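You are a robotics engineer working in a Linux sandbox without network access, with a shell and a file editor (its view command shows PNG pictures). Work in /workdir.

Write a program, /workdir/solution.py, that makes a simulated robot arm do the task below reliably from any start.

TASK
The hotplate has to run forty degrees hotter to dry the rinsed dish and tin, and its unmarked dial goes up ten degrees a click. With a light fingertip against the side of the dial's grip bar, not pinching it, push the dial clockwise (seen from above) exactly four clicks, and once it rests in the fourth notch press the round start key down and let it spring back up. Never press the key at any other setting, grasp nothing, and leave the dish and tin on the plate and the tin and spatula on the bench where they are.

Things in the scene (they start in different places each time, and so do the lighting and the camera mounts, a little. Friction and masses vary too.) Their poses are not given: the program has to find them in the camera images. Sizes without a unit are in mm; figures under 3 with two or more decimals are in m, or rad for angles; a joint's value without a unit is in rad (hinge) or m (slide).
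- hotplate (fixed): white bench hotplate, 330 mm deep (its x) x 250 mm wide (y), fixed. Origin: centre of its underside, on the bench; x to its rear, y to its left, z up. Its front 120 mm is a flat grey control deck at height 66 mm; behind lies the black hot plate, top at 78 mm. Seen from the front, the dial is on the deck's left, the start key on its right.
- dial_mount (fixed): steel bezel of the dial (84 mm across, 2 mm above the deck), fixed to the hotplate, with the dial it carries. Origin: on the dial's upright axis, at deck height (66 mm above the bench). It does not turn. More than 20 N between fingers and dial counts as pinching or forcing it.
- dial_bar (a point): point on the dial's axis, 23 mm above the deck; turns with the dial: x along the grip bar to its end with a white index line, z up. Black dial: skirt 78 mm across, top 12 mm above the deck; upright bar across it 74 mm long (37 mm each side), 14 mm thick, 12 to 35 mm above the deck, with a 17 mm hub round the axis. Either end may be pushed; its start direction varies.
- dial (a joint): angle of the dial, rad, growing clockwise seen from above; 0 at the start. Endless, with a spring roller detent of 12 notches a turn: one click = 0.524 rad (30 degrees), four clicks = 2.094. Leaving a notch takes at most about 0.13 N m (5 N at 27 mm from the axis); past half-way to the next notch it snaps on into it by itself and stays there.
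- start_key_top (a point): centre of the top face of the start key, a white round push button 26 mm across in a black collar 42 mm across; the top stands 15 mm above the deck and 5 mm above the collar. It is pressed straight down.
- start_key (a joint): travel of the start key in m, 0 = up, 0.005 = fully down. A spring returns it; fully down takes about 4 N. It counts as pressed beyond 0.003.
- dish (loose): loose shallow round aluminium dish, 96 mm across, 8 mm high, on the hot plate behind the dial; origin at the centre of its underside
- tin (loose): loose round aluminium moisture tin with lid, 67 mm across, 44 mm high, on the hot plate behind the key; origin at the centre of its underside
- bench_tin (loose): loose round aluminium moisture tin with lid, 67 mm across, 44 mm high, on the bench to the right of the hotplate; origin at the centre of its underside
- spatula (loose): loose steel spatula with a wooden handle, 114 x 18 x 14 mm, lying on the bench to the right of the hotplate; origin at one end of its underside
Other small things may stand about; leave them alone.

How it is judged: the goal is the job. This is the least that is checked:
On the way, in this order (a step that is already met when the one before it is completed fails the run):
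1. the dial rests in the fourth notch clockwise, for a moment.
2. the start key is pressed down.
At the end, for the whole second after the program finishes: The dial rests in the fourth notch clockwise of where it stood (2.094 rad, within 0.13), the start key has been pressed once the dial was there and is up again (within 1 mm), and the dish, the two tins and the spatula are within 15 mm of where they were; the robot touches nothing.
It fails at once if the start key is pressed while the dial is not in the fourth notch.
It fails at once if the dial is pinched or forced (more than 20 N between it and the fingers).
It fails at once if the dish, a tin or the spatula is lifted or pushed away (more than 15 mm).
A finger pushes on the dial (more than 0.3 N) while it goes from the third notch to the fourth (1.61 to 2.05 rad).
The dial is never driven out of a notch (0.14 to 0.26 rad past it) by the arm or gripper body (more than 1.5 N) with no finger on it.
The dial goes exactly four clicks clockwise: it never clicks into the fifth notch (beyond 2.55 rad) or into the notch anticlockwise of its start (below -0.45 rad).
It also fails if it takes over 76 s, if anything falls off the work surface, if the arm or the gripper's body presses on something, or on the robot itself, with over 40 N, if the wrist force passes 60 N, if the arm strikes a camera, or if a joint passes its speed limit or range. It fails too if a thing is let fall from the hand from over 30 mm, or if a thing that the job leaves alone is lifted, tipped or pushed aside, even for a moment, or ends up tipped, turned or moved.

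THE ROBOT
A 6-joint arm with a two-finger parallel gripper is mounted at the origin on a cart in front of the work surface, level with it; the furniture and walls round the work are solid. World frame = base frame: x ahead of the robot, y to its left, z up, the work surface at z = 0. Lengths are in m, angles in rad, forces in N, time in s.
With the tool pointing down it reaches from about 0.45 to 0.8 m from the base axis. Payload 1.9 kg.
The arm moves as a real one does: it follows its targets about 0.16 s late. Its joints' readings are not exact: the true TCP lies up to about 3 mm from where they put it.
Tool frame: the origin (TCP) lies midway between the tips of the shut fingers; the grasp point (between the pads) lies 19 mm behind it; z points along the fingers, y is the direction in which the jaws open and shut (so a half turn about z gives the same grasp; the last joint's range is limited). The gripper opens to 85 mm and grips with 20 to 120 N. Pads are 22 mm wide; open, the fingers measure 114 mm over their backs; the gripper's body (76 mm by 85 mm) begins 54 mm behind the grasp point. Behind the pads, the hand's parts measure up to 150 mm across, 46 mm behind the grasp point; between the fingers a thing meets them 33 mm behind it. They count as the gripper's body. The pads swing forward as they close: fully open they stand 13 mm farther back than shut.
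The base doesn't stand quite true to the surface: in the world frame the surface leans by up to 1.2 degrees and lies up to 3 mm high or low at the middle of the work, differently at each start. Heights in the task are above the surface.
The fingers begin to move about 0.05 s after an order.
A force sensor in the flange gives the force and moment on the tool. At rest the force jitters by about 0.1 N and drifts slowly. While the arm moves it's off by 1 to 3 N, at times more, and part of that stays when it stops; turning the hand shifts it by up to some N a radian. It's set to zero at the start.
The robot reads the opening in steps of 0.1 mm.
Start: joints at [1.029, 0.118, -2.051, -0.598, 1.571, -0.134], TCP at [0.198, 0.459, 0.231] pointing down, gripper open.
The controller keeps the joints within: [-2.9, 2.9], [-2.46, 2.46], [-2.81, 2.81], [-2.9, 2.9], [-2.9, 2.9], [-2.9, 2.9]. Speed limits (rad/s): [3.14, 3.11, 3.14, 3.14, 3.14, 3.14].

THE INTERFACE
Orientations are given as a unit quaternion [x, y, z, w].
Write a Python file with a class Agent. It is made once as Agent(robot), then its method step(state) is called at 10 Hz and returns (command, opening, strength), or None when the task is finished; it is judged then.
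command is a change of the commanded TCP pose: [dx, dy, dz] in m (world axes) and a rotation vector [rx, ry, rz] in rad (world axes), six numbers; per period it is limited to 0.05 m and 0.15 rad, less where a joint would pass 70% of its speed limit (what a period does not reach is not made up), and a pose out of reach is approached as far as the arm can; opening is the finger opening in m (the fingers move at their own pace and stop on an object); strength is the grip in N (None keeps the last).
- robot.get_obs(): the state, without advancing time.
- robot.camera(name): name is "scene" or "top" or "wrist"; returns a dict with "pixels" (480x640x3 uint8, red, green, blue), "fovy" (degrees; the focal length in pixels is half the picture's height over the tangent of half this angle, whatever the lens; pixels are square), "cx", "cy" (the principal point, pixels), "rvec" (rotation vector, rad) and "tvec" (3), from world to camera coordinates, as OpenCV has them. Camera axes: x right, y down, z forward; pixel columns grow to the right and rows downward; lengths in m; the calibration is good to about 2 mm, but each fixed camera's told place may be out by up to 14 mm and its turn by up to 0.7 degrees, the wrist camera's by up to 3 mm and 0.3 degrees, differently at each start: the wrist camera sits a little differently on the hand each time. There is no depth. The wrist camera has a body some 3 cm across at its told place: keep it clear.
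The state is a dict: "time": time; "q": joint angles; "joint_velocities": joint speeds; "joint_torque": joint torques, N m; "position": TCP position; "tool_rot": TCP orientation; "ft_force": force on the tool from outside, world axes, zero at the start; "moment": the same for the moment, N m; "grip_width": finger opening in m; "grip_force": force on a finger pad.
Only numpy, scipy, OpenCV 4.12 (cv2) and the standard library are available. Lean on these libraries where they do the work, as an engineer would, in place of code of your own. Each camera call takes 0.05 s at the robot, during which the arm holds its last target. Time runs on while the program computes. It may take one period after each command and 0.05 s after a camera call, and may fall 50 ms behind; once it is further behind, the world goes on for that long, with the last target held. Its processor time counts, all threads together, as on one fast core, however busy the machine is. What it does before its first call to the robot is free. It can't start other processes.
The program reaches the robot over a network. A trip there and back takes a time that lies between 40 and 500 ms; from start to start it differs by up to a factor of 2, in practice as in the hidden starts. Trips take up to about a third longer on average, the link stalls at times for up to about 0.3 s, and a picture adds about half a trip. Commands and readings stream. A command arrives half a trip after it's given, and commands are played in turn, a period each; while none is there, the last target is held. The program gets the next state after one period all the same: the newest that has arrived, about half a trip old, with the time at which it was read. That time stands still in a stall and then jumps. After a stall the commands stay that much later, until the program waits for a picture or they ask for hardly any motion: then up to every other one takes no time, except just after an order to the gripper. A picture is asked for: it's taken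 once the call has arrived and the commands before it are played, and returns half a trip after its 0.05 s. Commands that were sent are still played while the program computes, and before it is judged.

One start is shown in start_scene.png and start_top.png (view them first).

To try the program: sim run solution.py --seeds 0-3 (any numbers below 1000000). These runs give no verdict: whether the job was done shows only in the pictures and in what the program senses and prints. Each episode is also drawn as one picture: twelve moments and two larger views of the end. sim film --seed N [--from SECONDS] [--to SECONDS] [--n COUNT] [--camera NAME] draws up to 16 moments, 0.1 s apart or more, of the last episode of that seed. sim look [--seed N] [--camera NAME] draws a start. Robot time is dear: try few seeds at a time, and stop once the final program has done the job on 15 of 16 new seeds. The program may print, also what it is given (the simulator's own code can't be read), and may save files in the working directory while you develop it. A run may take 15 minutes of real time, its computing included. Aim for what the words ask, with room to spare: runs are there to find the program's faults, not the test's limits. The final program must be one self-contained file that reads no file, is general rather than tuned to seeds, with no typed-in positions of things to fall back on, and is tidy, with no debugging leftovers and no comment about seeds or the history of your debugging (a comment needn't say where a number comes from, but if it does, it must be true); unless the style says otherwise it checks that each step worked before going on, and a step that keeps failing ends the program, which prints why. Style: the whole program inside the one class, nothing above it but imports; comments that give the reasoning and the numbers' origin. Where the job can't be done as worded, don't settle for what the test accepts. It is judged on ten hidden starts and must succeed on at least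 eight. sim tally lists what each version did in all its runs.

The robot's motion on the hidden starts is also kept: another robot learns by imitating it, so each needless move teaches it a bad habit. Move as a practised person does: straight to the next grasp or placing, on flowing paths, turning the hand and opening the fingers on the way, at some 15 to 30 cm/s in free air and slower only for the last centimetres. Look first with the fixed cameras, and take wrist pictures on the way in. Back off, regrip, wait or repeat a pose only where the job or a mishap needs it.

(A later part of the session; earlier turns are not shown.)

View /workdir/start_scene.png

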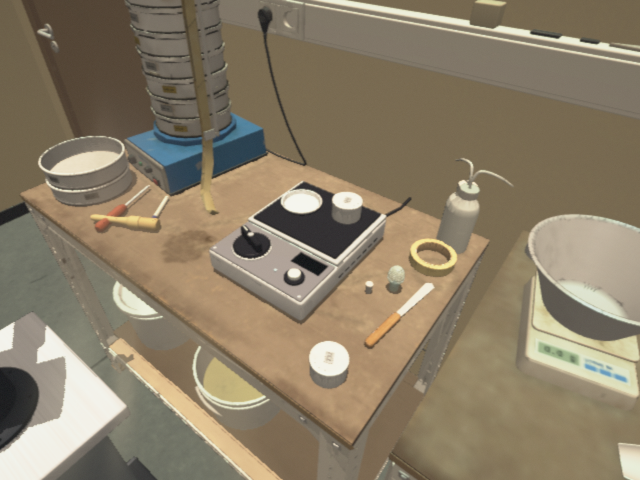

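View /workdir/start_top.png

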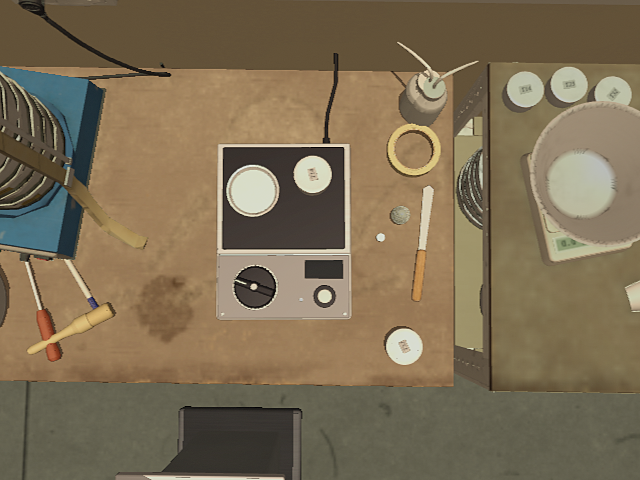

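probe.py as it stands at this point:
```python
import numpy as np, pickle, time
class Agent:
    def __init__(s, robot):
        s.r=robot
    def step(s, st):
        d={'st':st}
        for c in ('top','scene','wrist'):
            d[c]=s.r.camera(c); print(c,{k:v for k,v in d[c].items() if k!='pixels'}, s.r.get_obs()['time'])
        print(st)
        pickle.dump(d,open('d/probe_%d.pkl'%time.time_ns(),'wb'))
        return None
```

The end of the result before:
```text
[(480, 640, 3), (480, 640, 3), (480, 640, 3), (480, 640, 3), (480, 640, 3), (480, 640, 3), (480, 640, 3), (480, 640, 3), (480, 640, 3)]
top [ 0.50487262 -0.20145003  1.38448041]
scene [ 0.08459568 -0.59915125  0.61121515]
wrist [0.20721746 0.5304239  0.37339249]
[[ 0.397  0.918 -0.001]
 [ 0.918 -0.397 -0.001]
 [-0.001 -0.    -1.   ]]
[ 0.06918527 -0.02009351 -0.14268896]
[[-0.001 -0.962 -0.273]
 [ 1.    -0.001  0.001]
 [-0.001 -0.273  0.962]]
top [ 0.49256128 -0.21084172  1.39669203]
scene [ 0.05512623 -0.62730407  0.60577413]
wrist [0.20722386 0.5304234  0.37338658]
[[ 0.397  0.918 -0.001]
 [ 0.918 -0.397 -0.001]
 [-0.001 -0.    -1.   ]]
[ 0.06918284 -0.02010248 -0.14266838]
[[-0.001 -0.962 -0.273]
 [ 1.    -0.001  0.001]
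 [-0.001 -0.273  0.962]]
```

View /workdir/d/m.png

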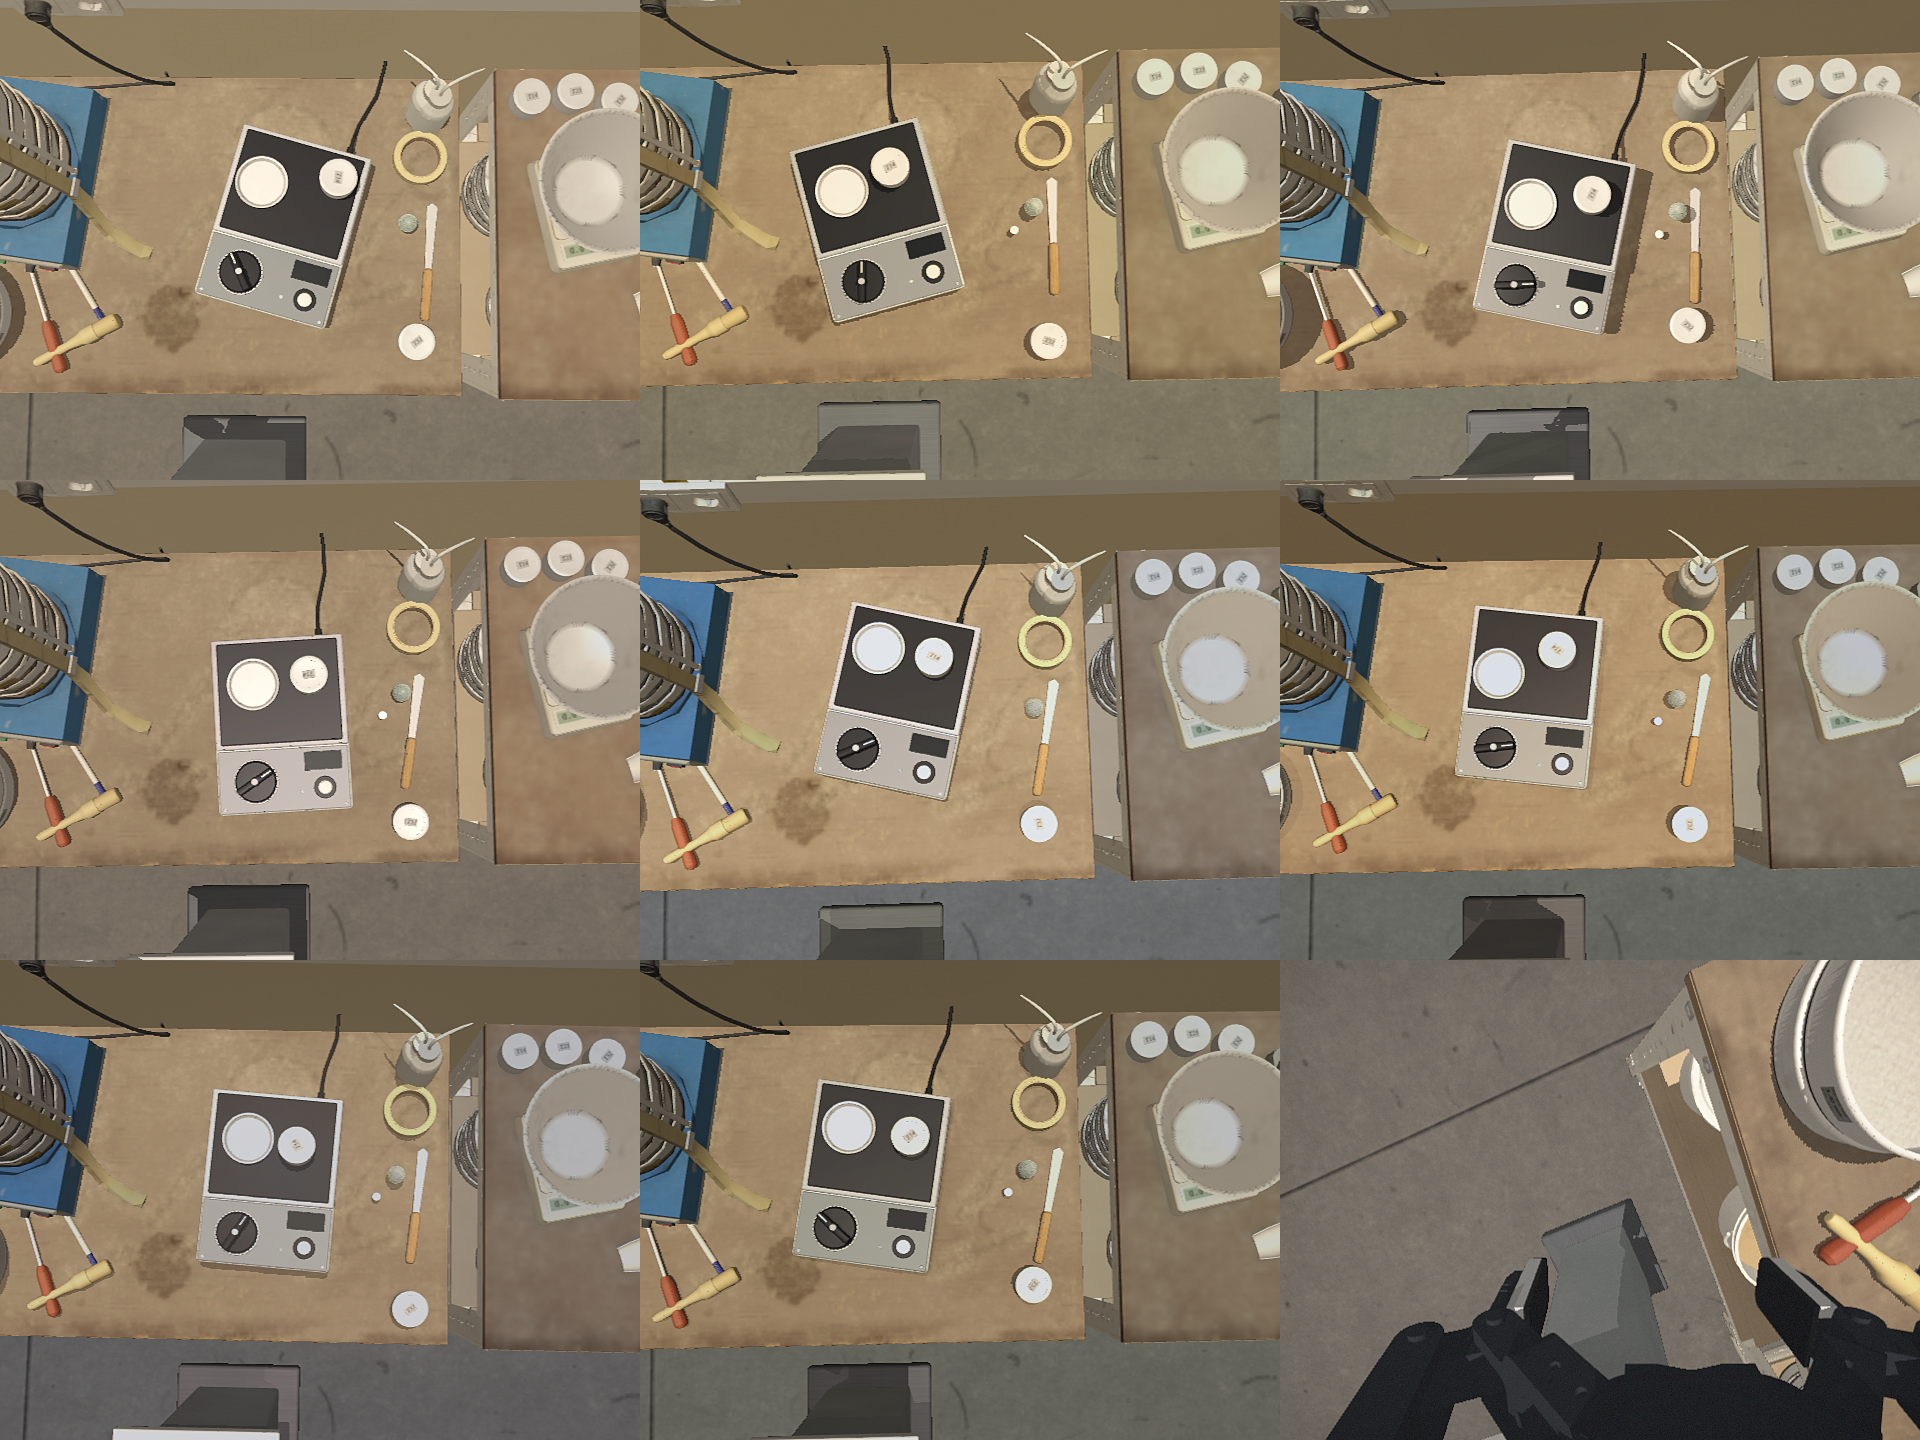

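```bash
cd /workdir; for s in 8 9 10 11 12 13 14 15; do sim look --seed $s --camera top >/dev/null; done; cat > z.py <<'E'
import cv2,numpy as np
out=[]
for i in list(range(1,9))+list(range(10,18)):
    im=cv2.imread('pics/look_%d.png'%i); g=cv2.cvtColor(im,cv2.COLOR_BGR2GRAY).astype(np.float32)
    y,x=np.mgrid[-30:31,-30:31]; r=np.hypot(x,y); T=(r>22).astype(np.float32); T[r<2.5]=1
    s=cv2.matchTemplate(g,T,cv2.TM_CCOEFF_NORMED); _,m,_,l=cv2.minMaxLoc(s); print(m,l)
    c=im[l[1]-10:l[1]+70,l[0]-5:l[0]+115]
    out.append(cv2.resize(c,None,fx=4,fy=4,interpolation=cv2.INTER_CUBIC))
cv2.imwrite('d/m.png',np.vstack([np.hstack(out[i:i+4]) for i in range(0,16,4)]))
E
python3 z.py
```

View /workdir/d/m.png

```text
0.8301230072975159 (209, 241)
0.8723594546318054 (192, 251)
0.825847327709198 (206, 255)
0.8302306532859802 (225, 271)
0.865520715713501 (187, 238)
0.8306876420974731 (184, 237)
0.8450962901115417 (205, 242)
0.8537368774414062 (164, 237)
0.8627029657363892 (188, 271)
0.848189651966095 (233, 236)
0.8539102077484131 (198, 223)
0.8185814619064331 (192, 273)
0.7763962149620056 (168, 256)
0.8284626007080078 (184, 224)
0.8667601346969604 (224, 251)
0.8404772877693176 (179, 235)
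```

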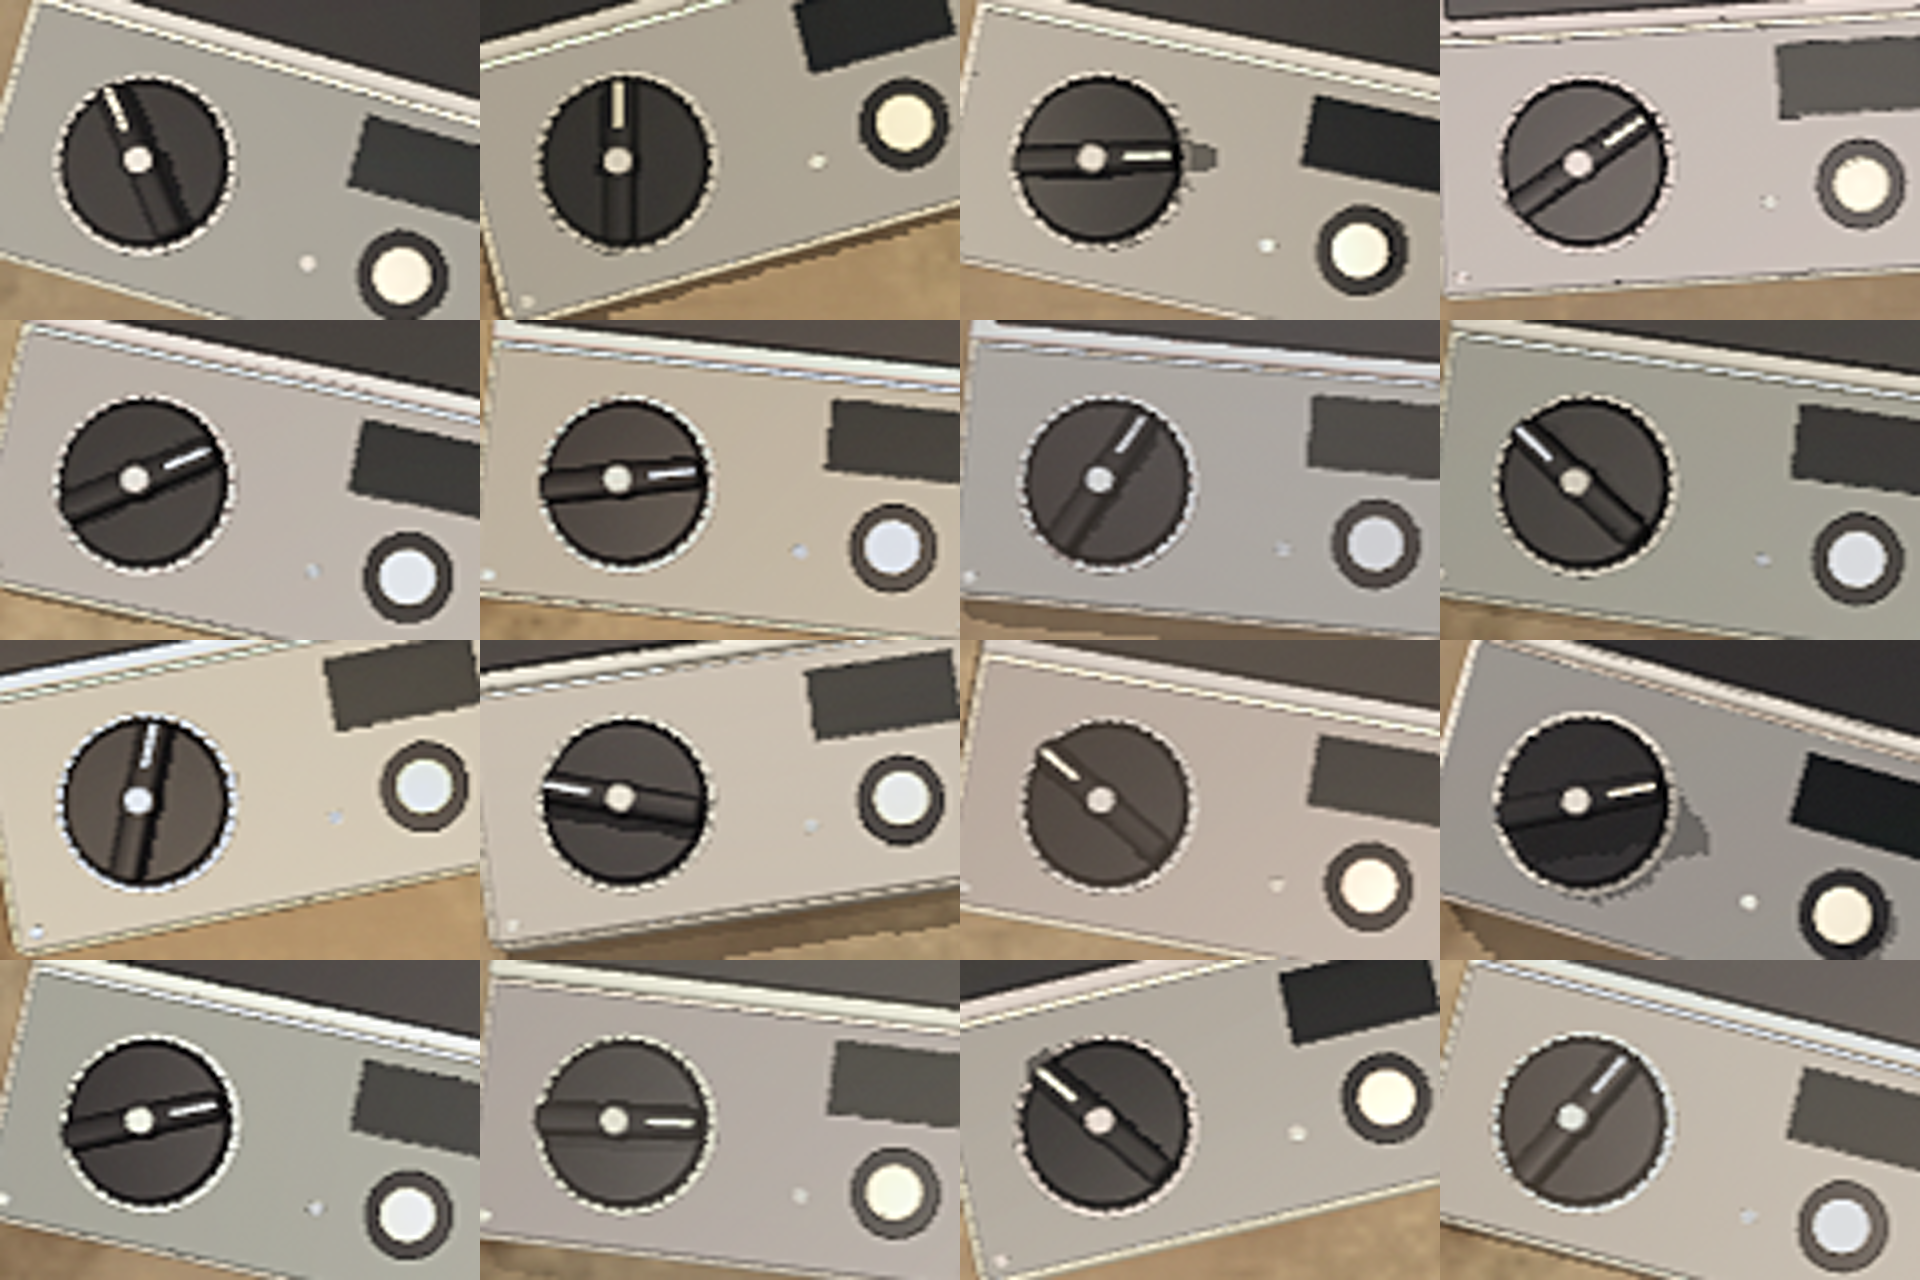

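```bash
cd /workdir; rm d/probe*; cat > probe.py <<'E'
import numpy as np, pickle, time, cv2
from scipy.spatial.transform import Rotation as R
class Agent:
    def __init__(s, robot):
        s.r=robot; s.g=None; s.log=[]; s.pics=[]
    def step(s, st):
        s.st=st
        if s.g is None:
            s.p=st['position'].copy(); s.R=R.from_quat(st['tool_rot']); s.g=s.run()
        c=next(s.g,None)
        s.log.append((st,s.p.copy()))
        if c is None: pickle.dump((s.log,s.pics),open('d/probe_%d.pkl'%time.time_ns(),'wb'))
        return c
    def cmd(s,p,h):
        Rn=R.from_euler('z',h)*R.from_euler('x',np.pi)
        c=np.r_[p-s.p,(Rn*s.R.inv()).as_rotvec()]; s.p=p.copy(); s.R=Rn; s.h=h
        return c,0.0,20
    def go(s,p,h,T):
        p0,h0=s.p.copy(),s.h; n=int(T*10)
        for i in range(1,n+1):
            u=i/n; u=u*u*(3-2*u)
            q=p0+(p-p0)*u; r=np.hypot(*p0[:2])*(1-u)+np.hypot(*p[:2])*u; q[:2]*=r/np.hypot(*q[:2])
            yield s.cmd(q,h0+(h-h0)*u)
    def pic(s,n='wrist'):
        c=s.r.camera(n); s.pics.append((n,c,s.r.get_obs(),s.p.copy(),s.h)); return c
    def back(s,c,uv,z):
        f=240/np.tan(np.radians(c['fovy'])/2); Rc=R.from_rotvec(c['rvec']).as_matrix(); o=-Rc.T@c['tvec']
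        d=Rc.T@np.array([(uv[0]-c['cx'])/f,(uv[1]-c['cy'])/f,1]); return o+d*(z-o[2])/d[2]
    def run(s):
        m=s.R.as_matrix(); s.h=np.arctan2(m[1,0],m[0,0])
        c=s.pic('top'); s.pic('scene')
        g=cv2.cvtColor(c['pixels'],cv2.COLOR_RGB2GRAY).astype(np.float32)
        y,x=np.mgrid[-30:31,-30:31]; r=np.hypot(x,y); T=(r>22).astype(np.float32); T[r<2.5]=1
        l=cv2.minMaxLoc(cv2.matchTemplate(g,T,cv2.TM_CCOEFF_NORMED))[3]
        D=s.back(c,np.array(l)+30,.078); print(D)
        for k,(off,z,h,T) in enumerate([(-.02,.17,1.0,3.5),(-.02,.13,1.0,1),(-.02,.13,-1.0,2.5),(-.06,.2,-1.0,1)]):
            yield from s.go(np.array([D[0]+off*np.cos(h),D[1]+off*np.sin(h),z]),h,T)
            s.pic()
            for i in range(6): yield s.cmd(s.p,s.h)
            s.pic()
E
sim run probe.py --seeds 0-1; cat > v.py <<'E'
import pickle,glob,cv2,numpy as np
np.set_printoptions(precision=4,suppress=True,linewidth=200)
rows=[]
for f in sorted(glob.glob('d/probe*')):
    log,pics=pickle.load(open(f,'rb'))
    rows+=[p[1]['pixels'][...,::-1] for p in pics[3::2]]
    for n,c,o,p,h in pics: print(n,o['time'],(o['position']-p)*1e3,-cv2.Rodrigues(c['rvec'])[0].T@c['tvec'])
for st,p in log: print(round(st['time'],2),p,(st['position']-p)*1e3,st['ft_force'].round(2),st['grip_width'])
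cv2.imwrite('d/m.png',np.vstack([np.hstack(rows[i:i+4]) for i in range(0,len(rows),4)]))
E
python3 v.py
```

View /workdir/d/m.png

```text
seed 0: ran (14.93 s)
  peaks (forces smoothed over 0.04 s; joint_speed as a share of its limit): {'wrist_N': 0.38, 'joint_speed': 0.39}
  printed:
    [ 0.5592078  -0.06080876  0.078     ]
seed 1: ran (15.09 s)
  peaks (forces smoothed over 0.04 s; joint_speed as a share of its limit): {'wrist_N': 0.39, 'joint_speed': 0.39}
  printed:
    [ 0.50307842 -0.03748348  0.078     ]
seed 0 drawn, picture: /workdir/pics/film_4_0.png
seed 1 drawn, picture: /workdir/pics/film_4_1.png
2 run
top 0.2083 [-0.0144 -0.0132 -0.0337] [ 0.4926 -0.2108  1.3967]
scene 0.55 [-0.0106 -0.0031 -0.009 ] [ 0.0551 -0.6273  0.6058]
wrist 4.3833 [0.1046 1.3726 0.6108] [ 0.5689 -0.0045  0.3137]
wrist 5.275 [0.1291 0.264  0.4949] [ 0.5689 -0.0084  0.3133]
wrist 6.6083 [0.0482 0.2997 1.2615] [ 0.5689 -0.0085  0.2763]
wrist 7.5333 [0.1411 0.2619 0.5264] [ 0.5689 -0.0085  0.2733]
wrist 10.3583 [-0.7009 -2.3165 -1.9266] [ 0.6038 -0.0934  0.2696]
wrist 11.2667 [0.1992 0.2211 0.5741] [ 0.6028 -0.091   0.2733]
wrist 12.6167 [ 0.3269 -0.2905 -0.8478] [ 0.5824 -0.0597  0.3377]
wrist 13.55 [0.1133 0.2095 0.4711] [ 0.5811 -0.0573  0.3432]
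top 0.2333 [ 0.0063 -0.0081  0.0029] [ 0.5049 -0.2015  1.3845]
scene 0.525 [0.0016 0.0004 0.0175] [ 0.0846 -0.5992  0.6112]
wrist 4.4 [0.2572 1.3109 0.6661] [0.5131 0.0187 0.3137]
wrist 5.3667 [0.1487 0.2684 0.5135] [0.5128 0.0149 0.3133]
wrist 6.7333 [0.0352 0.3002 1.1789] [0.5128 0.0149 0.2763]
wrist 7.6583 [0.1498 0.2682 0.5237] [0.5128 0.0149 0.2733]
wrist 10.5083 [-0.4839 -1.995  -1.5849] [ 0.5478 -0.0696  0.2707]
wrist 11.4417 [0.1421 0.2219 0.5216] [ 0.5466 -0.0676  0.2733]
wrist 12.7167 [ 0.3945 -0.6438 -1.7275] [ 0.5259 -0.0365  0.337 ]
wrist 13.7 [0.1299 0.2097 0.5065] [ 0.525  -0.034   0.3432]
0.0 [0.1992 0.4583 0.2306] [-1.0412  0.4628  0.146 ] [0. 0. 0.] 0.085347
0.63 [0.2022 0.457  0.2302] [-4.1027  1.8404  0.5714] [-0.06  0.14 -0.08] 0.085347
0.72 [0.2072 0.4547 0.2295] [-9.0987  4.1389  1.2654] [ 0.   -0.05 -0.3 ] 0.085347
0.83 [0.2141 0.4514 0.2286] [-15.9483   7.3978   2.1835] [-0.05  0.13  0.17] 0.07771700000000001
0.89 [0.2228 0.4471 0.2274] [-24.6193  11.6967   3.3497] [ 0.11 -0.05 -0.2 ] 0.06976
1.04 [0.2332 0.4416 0.226 ] [-32.4538  16.5518   5.1911] [-0.53 -0.04  0.69] 0.047851000000000005
1.13 [0.2453 0.4349 0.2245] [-40.4603  21.6498   6.7969] [-0.71  0.52 -0.13] 0.033572000000000005
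1.26 [0.2591 0.4266 0.2227] [-46.2239  25.8617   7.8042] [-0.41  0.88 -0.01] 0.013625000000000002
1.35 [0.2744 0.4168 0.2208] [-53.875   31.8764   8.4579] [-0.53  0.17  0.34] 0.0006540000000000001
1.43 [0.291  0.4052 0.2187] [-62.3438  39.2322   9.0527] [ 0.92  1.3  -0.92] 0.0
1.55 [0.3088 0.3916 0.2165] [-67.2478  45.7428   9.2139] [-0.39  0.88  0.16] 0.0
1.65 [0.3275 0.3759 0.2142] [-73.266   54.0699   9.7684] [-1.05  1.53 -0.22] 0.0
1.73 [0.3468 0.3579 0.2119] [-80.6151  64.6246  10.6537] [-0.62  0.97 -0.33] 0.0
1.82 [0.3662 0.3377 0.2094] [-85.7527  75.3059  11.3429] [-0.21  1.15  1.13] 0.0
1.95 [0.3854 0.3154 0.2069] [-83.63    82.1161  11.2384] [ 0.62  1.17 -0.52] 0.0
2.05 [0.4039 0.291  0.2043] [-83.8581  91.7447  11.6   ] [-0.5   0.75  0.24] 0.0
2.13 [0.4212 0.265  0.2017] [-85.4259 103.8296  12.2438] [-1.67  1.97 -0.31] 0.0
2.25 [0.4369 0.2377 0.1991] [-78.7163 109.0194  12.0159] [ 1.07  1.06 -0.61] 0.0
2.35 [0.4508 0.2097 0.1965] [-74.4977 116.9523  12.194 ] [-0.19  0.9   0.51] 0.0
2.43 [0.4627 0.1814 0.1939] [-71.8415 127.4671  12.8885] [-1.09 -0.56 -0.02] 0.0
2.51 [0.4725 0.1535 0.1914] [-68.5255 137.8053  13.572 ] [-0.61  1.67  0.63] 0.0
2.65 [0.4803 0.1264 0.1889] [-52.6741 128.417   12.3927] [0.2  0.8  0.94] 0.0
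2.76 [0.4862 0.1006 0.1865] [-42.4609 124.5832  11.9767] [-0.97 -0.06  1.86] 0.0
2.84 [0.4904 0.0763 0.1842] [-35.7872 125.5017  12.1071] [ 0.34 -0.09  0.15] 0.0
2.95 [0.4932 0.0539 0.1821] [-26.5271 117.5795  11.5396] [-1.55 -0.35  0.29] 0.0
3.05 [0.4949 0.0335 0.18  ] [-19.1766 110.4529  11.0869] [-0.4  -1.14 -0.84] 0.0
3.16 [0.4956 0.0152 0.1781] [-12.3871 100.0309  10.3695] [ 0.58 -0.63  0.02] 0.0
3.24 [ 0.4957 -0.001   0.1763] [-8.106  95.1686 10.1571] [-0.26  0.77 -1.26] 0.0
3.34 [ 0.4954 -0.015   0.1747] [-3.9704 85.4426  9.445 ] [-1.06 -0.12 -0.78] 0.0
3.45 [ 0.4948 -0.0269  0.1734] [-0.7459 73.73    8.5104] [-0.4   0.34  0.72] 0.0
3.55 [ 0.4941 -0.0367  0.1722] [ 1.22   64.4011  7.7045] [-0.53  0.4  -0.63] 0.0
3.65 [ 0.4934 -0.0443  0.1713] [ 2.4375 55.6384  6.945 ] [-0.42  0.17 -1.07] 0.0
3.74 [ 0.4928 -0.0498  0.1706] [ 3.0344 47.2233  6.1469] [0.37 0.2  0.03] 0.0
3.85 [ 0.4924 -0.0532  0.1701] [ 2.9921 36.0987  4.922 ] [ 0.01  0.35 -0.56] 0.0
3.93 [ 0.4923 -0.0543  0.17  ] [ 2.6024 27.7319  3.9127] [-1.25  0.13 -1.22] 0.0
4.04 [ 0.4923 -0.0543  0.17  ] [ 1.861  17.5142  2.683 ] [-0.52  0.61 -0.11] 0.0
4.49 [ 0.4923 -0.0543  0.17  ] [0.1861 0.6519 0.589 ] [-0.6   0.19 -0.16] 0.0
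4.6 [ 0.4923 -0.0543  0.17  ] [0.2048 0.5392 0.5943] [-0.37  0.01 -0.25] 0.0
4.7 [ 0.4923 -0.0543  0.17  ] [0.1771 0.4501 0.5519] [-0.8  -0.08 -0.2 ] 0.0
4.81 [ 0.4923 -0.0543  0.17  ] [0.1757 0.4014 0.5543] [-0.63  0.11 -0.11] 0.0
4.9 [ 0.4923 -0.0543  0.17  ] [0.1789 0.3491 0.5445] [-0.69  0.05  0.11] 0.0
5.01 [ 0.4923 -0.0543  0.1689] [0.1708 0.315  1.6666] [-0.73  0.2  -0.12] 0.0
5.47 [ 0.4923 -0.0543  0.1658] [0.1479 0.2655 4.6777] [-0.7   0.21  0.06] 0.0
5.56 [ 0.4923 -0.0543  0.1614] [0.1613 0.254  9.1613] [-0.46  0.02  0.04] 0.0
5.67 [ 0.4923 -0.0543  0.1559] [ 0.242   0.2232 14.4442] [-0.49  0.23  0.17] 0.0
5.76 [ 0.4923 -0.0543  0.15  ] [ 0.1824  0.257  19.8083] [-0.73  0.14  0.11] 0.0
5.87 [ 0.4923 -0.0543  0.1441] [ 0.3119  0.2193 24.2869] [-0.33 -0.1   0.46] 0.0
5.97 [ 0.4923 -0.0543  0.1386] [ 0.3281  0.1987 26.2793] [-1.39 -0.28  0.37] 0.0
6.07 [ 0.4923 -0.0543  0.1342] [ 0.2249  0.2543 26.4325] [-0.06 -0.53  0.93] 0.0
6.16 [ 0.4923 -0.0543  0.1311] [ 0.1657  0.2378 24.4882] [-0.17 -0.03  0.06] 0.0
6.24 [ 0.4923 -0.0543  0.13  ] [ 0.1331  0.2673 20.8105] [-0.64  0.19  0.81] 0.0
6.38 [ 0.4923 -0.0543  0.13  ] [ 0.0789  0.2898 13.2214] [-1.04  0.06  0.16] 0.0
6.84 [ 0.4923 -0.0543  0.13  ] [0.2045 0.2536 0.8911] [-0.67 -0.14  0.28] 0.0
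6.94 [ 0.4923 -0.0543  0.13  ] [0.2778 0.2341 0.8617] [-0.3   0.04  0.37] 0.0
7.06 [ 0.4923 -0.0543  0.13  ] [0.2473 0.226  0.7578] [-0.41 -0.08  0.34] 0.0
7.12 [ 0.4923 -0.0543  0.13  ] [0.2301 0.2252 0.7081] [-0.4  -0.11  0.68] 0.0
7.23 [ 0.4923 -0.0543  0.13  ] [0.1947 0.2539 0.6311] [-0.41 -0.34  0.39] 0.0
7.33 [ 0.4923 -0.0542  0.13  ] [0.1782 0.1056 0.5788] [-0.52 -0.16  0.35] 0.0
7.77 [ 0.4923 -0.0537  0.13  ] [ 0.1215 -0.3376  0.5121] [-0.55 -0.17  0.47] 0.0
7.87 [ 0.4923 -0.053   0.13  ] [ 0.1155 -1.0824  0.535 ] [-0.51 -0.25  0.63] 0.0
7.94 [ 0.4923 -0.052   0.13  ] [ 0.0803 -2.0338  0.5214] [-0.43 -0.29  0.51] 0.0
8.05 [ 0.4924 -0.0508  0.13  ] [ 0.0258 -3.2283  0.5098] [-0.9   0.17  0.29] 0.0
8.17 [ 0.4924 -0.0494  0.13  ] [-0.0565 -4.5884  0.4638] [-0.38 -0.32  0.4 ] 0.0
8.27 [ 0.4924 -0.0479  0.13  ] [-0.1713 -6.1259  0.3941] [-1.19 -0.4   0.16] 0.0
8.37 [ 0.4925 -0.0462  0.13  ] [-0.2737 -7.7952  0.3622] [-1.46 -0.52  0.93] 0.0
8.47 [ 0.4925 -0.0444  0.13  ] [-0.3134 -9.4353  0.3536] [-1.11 -0.71  0.09] 0.0
8.55 [ 0.4925 -0.0425  0.13  ] [ -0.3497 -10.5437   0.2804] [-1.69 -0.31  0.37] 0.0
8.66 [ 0.4925 -0.0405  0.13  ] [ -0.3536 -11.0565   0.1866] [-2.36 -0.79 -0.26] 0.0
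8.77 [ 0.4926 -0.0385  0.13  ] [ -0.3463 -11.3841   0.0681] [-1.74 -1.05  0.09] 0.0
8.87 [ 0.4926 -0.0365  0.13  ] [ -0.3063 -11.6756  -0.016 ] [-3.18 -1.56  0.1 ] 0.0
8.92 [ 0.4925 -0.0345  0.13  ] [ -0.2873 -12.7787  -0.0695] [-4.01 -0.72 -0.42] 0.0
9.06 [ 0.4925 -0.0325  0.13  ] [ -0.2862 -12.0315  -0.2668] [-2.73 -1.35 -0.41] 0.0
9.17 [ 0.4925 -0.0306  0.13  ] [ -0.2598 -11.7509  -0.4129] [-4.19 -0.86 -0.12] 0.0
9.28 [ 0.4925 -0.0288  0.13  ] [ -0.2516 -11.3625  -0.5528] [-4.66 -0.09  0.04] 0.0
9.37 [ 0.4924 -0.0271  0.13  ] [ -0.2367 -11.1886  -0.6706] [-4.99 -1.02  0.09] 0.0
9.46 [ 0.4924 -0.0255  0.13  ] [ -0.2326 -10.883   -0.8063] [-5.54  0.6  -0.63] 0.0
9.55 [ 0.4924 -0.0242  0.13  ] [ -0.2127 -10.4796  -0.8957] [-5.17  0.93  0.37] 0.0
9.62 [ 0.4923 -0.023   0.13  ] [ -0.2155 -10.2999  -1.0045] [-5.92 -0.05  0.72] 0.0
9.75 [ 0.4923 -0.022   0.13  ] [-0.2472 -9.0039 -1.1719] [-6.23  1.11  0.81] 0.0
9.82 [ 0.4923 -0.0213  0.13  ] [-0.2663 -8.4566 -1.2559] [-5.67  1.49  0.54] 0.0
9.93 [ 0.4923 -0.0208  0.13  ] [-0.3019 -7.3464 -1.3786] [-6.64  1.66 -0.16] 0.0
10.07 [ 0.4923 -0.0207  0.13  ] [-0.4037 -5.6712 -1.5236] [-5.93  2.21 -0.04] 0.0
10.17 [ 0.4923 -0.0207  0.13  ] [-0.4344 -4.5261 -1.6047] [-6.62  2.66  0.86] 0.0
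10.61 [ 0.4923 -0.0207  0.13  ] [-0.2505 -1.0755 -0.8399] [-6.23  3.06 -0.36] 0.0
10.72 [ 0.4923 -0.0207  0.13  ] [-0.005  -0.3689 -0.0714] [-6.66  2.81 -0.39] 0.0
10.79 [ 0.4923 -0.0207  0.13  ] [ 0.0363 -0.1084  0.1214] [-6.54  2.96  0.03] 0.0
10.89 [ 0.4923 -0.0207  0.13  ] [0.1173 0.0983 0.3448] [-6.49  3.11 -0.15] 0.0
11.02 [ 0.4923 -0.0207  0.13  ] [0.1167 0.2236 0.4212] [-6.49  3.03 -0.1 ] 0.0
11.11 [ 0.4917 -0.0197  0.132 ] [ 0.7102 -0.6831 -1.4964] [-6.34  3.15 -0.09] 0.0
11.53 [ 0.4901 -0.0172  0.1373] [ 2.2969 -3.2643 -6.7481] [-6.35  2.87 -0.2 ] 0.0
11.61 [ 0.4878 -0.0134  0.1451] [  4.6356  -7.0334 -14.5833] [-6.6   2.97 -0.18] 0.0
11.68 [ 0.4849 -0.0088  0.1546] [  7.4981 -11.6257 -24.044 ] [-6.38  2.72 -0.4 ] 0.0
11.78 [ 0.4818 -0.0038  0.165 ] [ 11.1132 -16.2597 -32.7411] [-6.21  2.93 -0.59] 0.0
11.92 [0.4785 0.0012 0.1754] [ 12.3697 -18.8681 -39.0092] [-6.51  3.27 -0.39] 0.0
12.03 [0.4755 0.0057 0.1849] [ 12.5196 -19.9718 -42.2685] [-5.6   2.56 -0.41] 0.0
12.13 [0.473  0.0095 0.1927] [ 11.2094 -19.1119 -41.6935] [-6.53  3.21 -0.93] 0.0
12.23 [0.4713 0.0121 0.198 ] [  9.9394 -16.9786 -37.364 ] [-6.93  3.89 -0.01] 0.0
12.34 [0.4707 0.013  0.2   ] [  7.4634 -12.7635 -28.2688] [-5.88  2.63 -0.55] 0.0
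12.42 [0.4707 0.013  0.2   ] [  5.3059  -9.3174 -20.9899] [-6.93  2.76  0.75] 0.0
12.85 [0.4707 0.013  0.2   ] [-0.037   0.0153 -0.4106] [-6.45  3.37 -0.16] 0.0
12.95 [0.4707 0.013  0.2   ] [-0.1377  0.13   -0.2806] [-6.68  3.3   0.03] 0.0
13.03 [0.4707 0.013  0.2   ] [-0.0883  0.1283 -0.1074] [-6.54  3.16 -0.17] 0.0
13.16 [0.4707 0.013  0.2   ] [0.0112 0.1533 0.1761] [-6.84  3.01 -0.28] 0.0
13.23 [0.4707 0.013  0.2   ] [0.0499 0.1708 0.2813] [-6.63  3.06 -0.2 ] 0.0
13.35 [0.4707 0.013  0.2   ] [0.096  0.1927 0.3991] [-6.48  3.28 -0.16] 0.0
```

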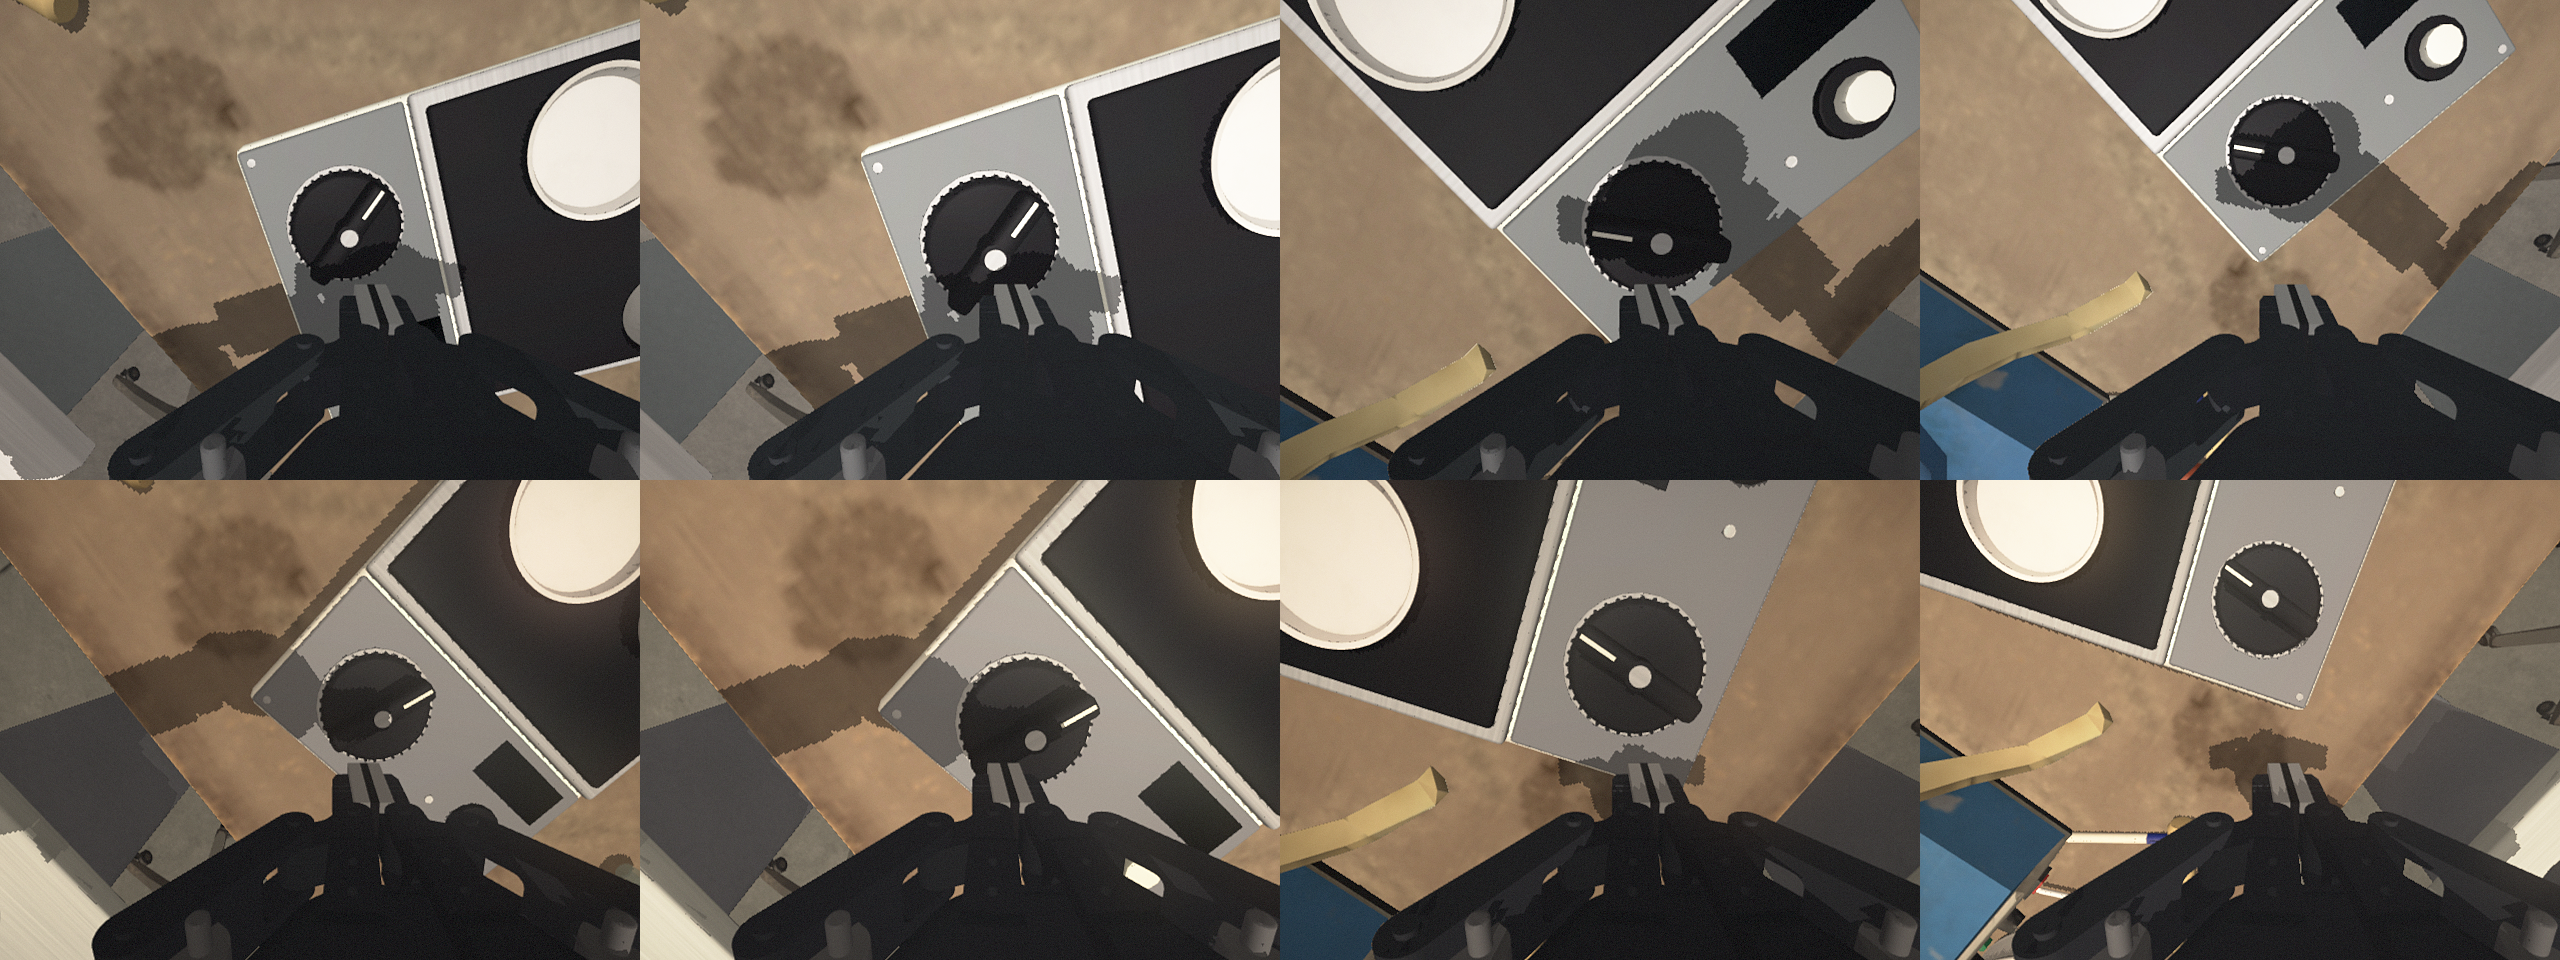

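```bash
cd /workdir; python3 -c "
import cv2,numpy as np
m=cv2.imread('d/m.png')
cs=[m[150:360,890:1100],m[140:350,1550:1760],m[630:840,930:1140],m[580:790,1530:1740]]
cs=[cv2.resize((255*(c/255.)**.55).astype('uint8'),None,fx=4,fy=4,interpolation=cv2.INTER_CUBIC) for c in cs]
cv2.imwrite('d/z.png',np.vstack([np.hstack(cs[:2]),np.hstack(cs[2:])]))"
```

View /workdir/d/z.png

View /workdir/pics/film_4_0.png

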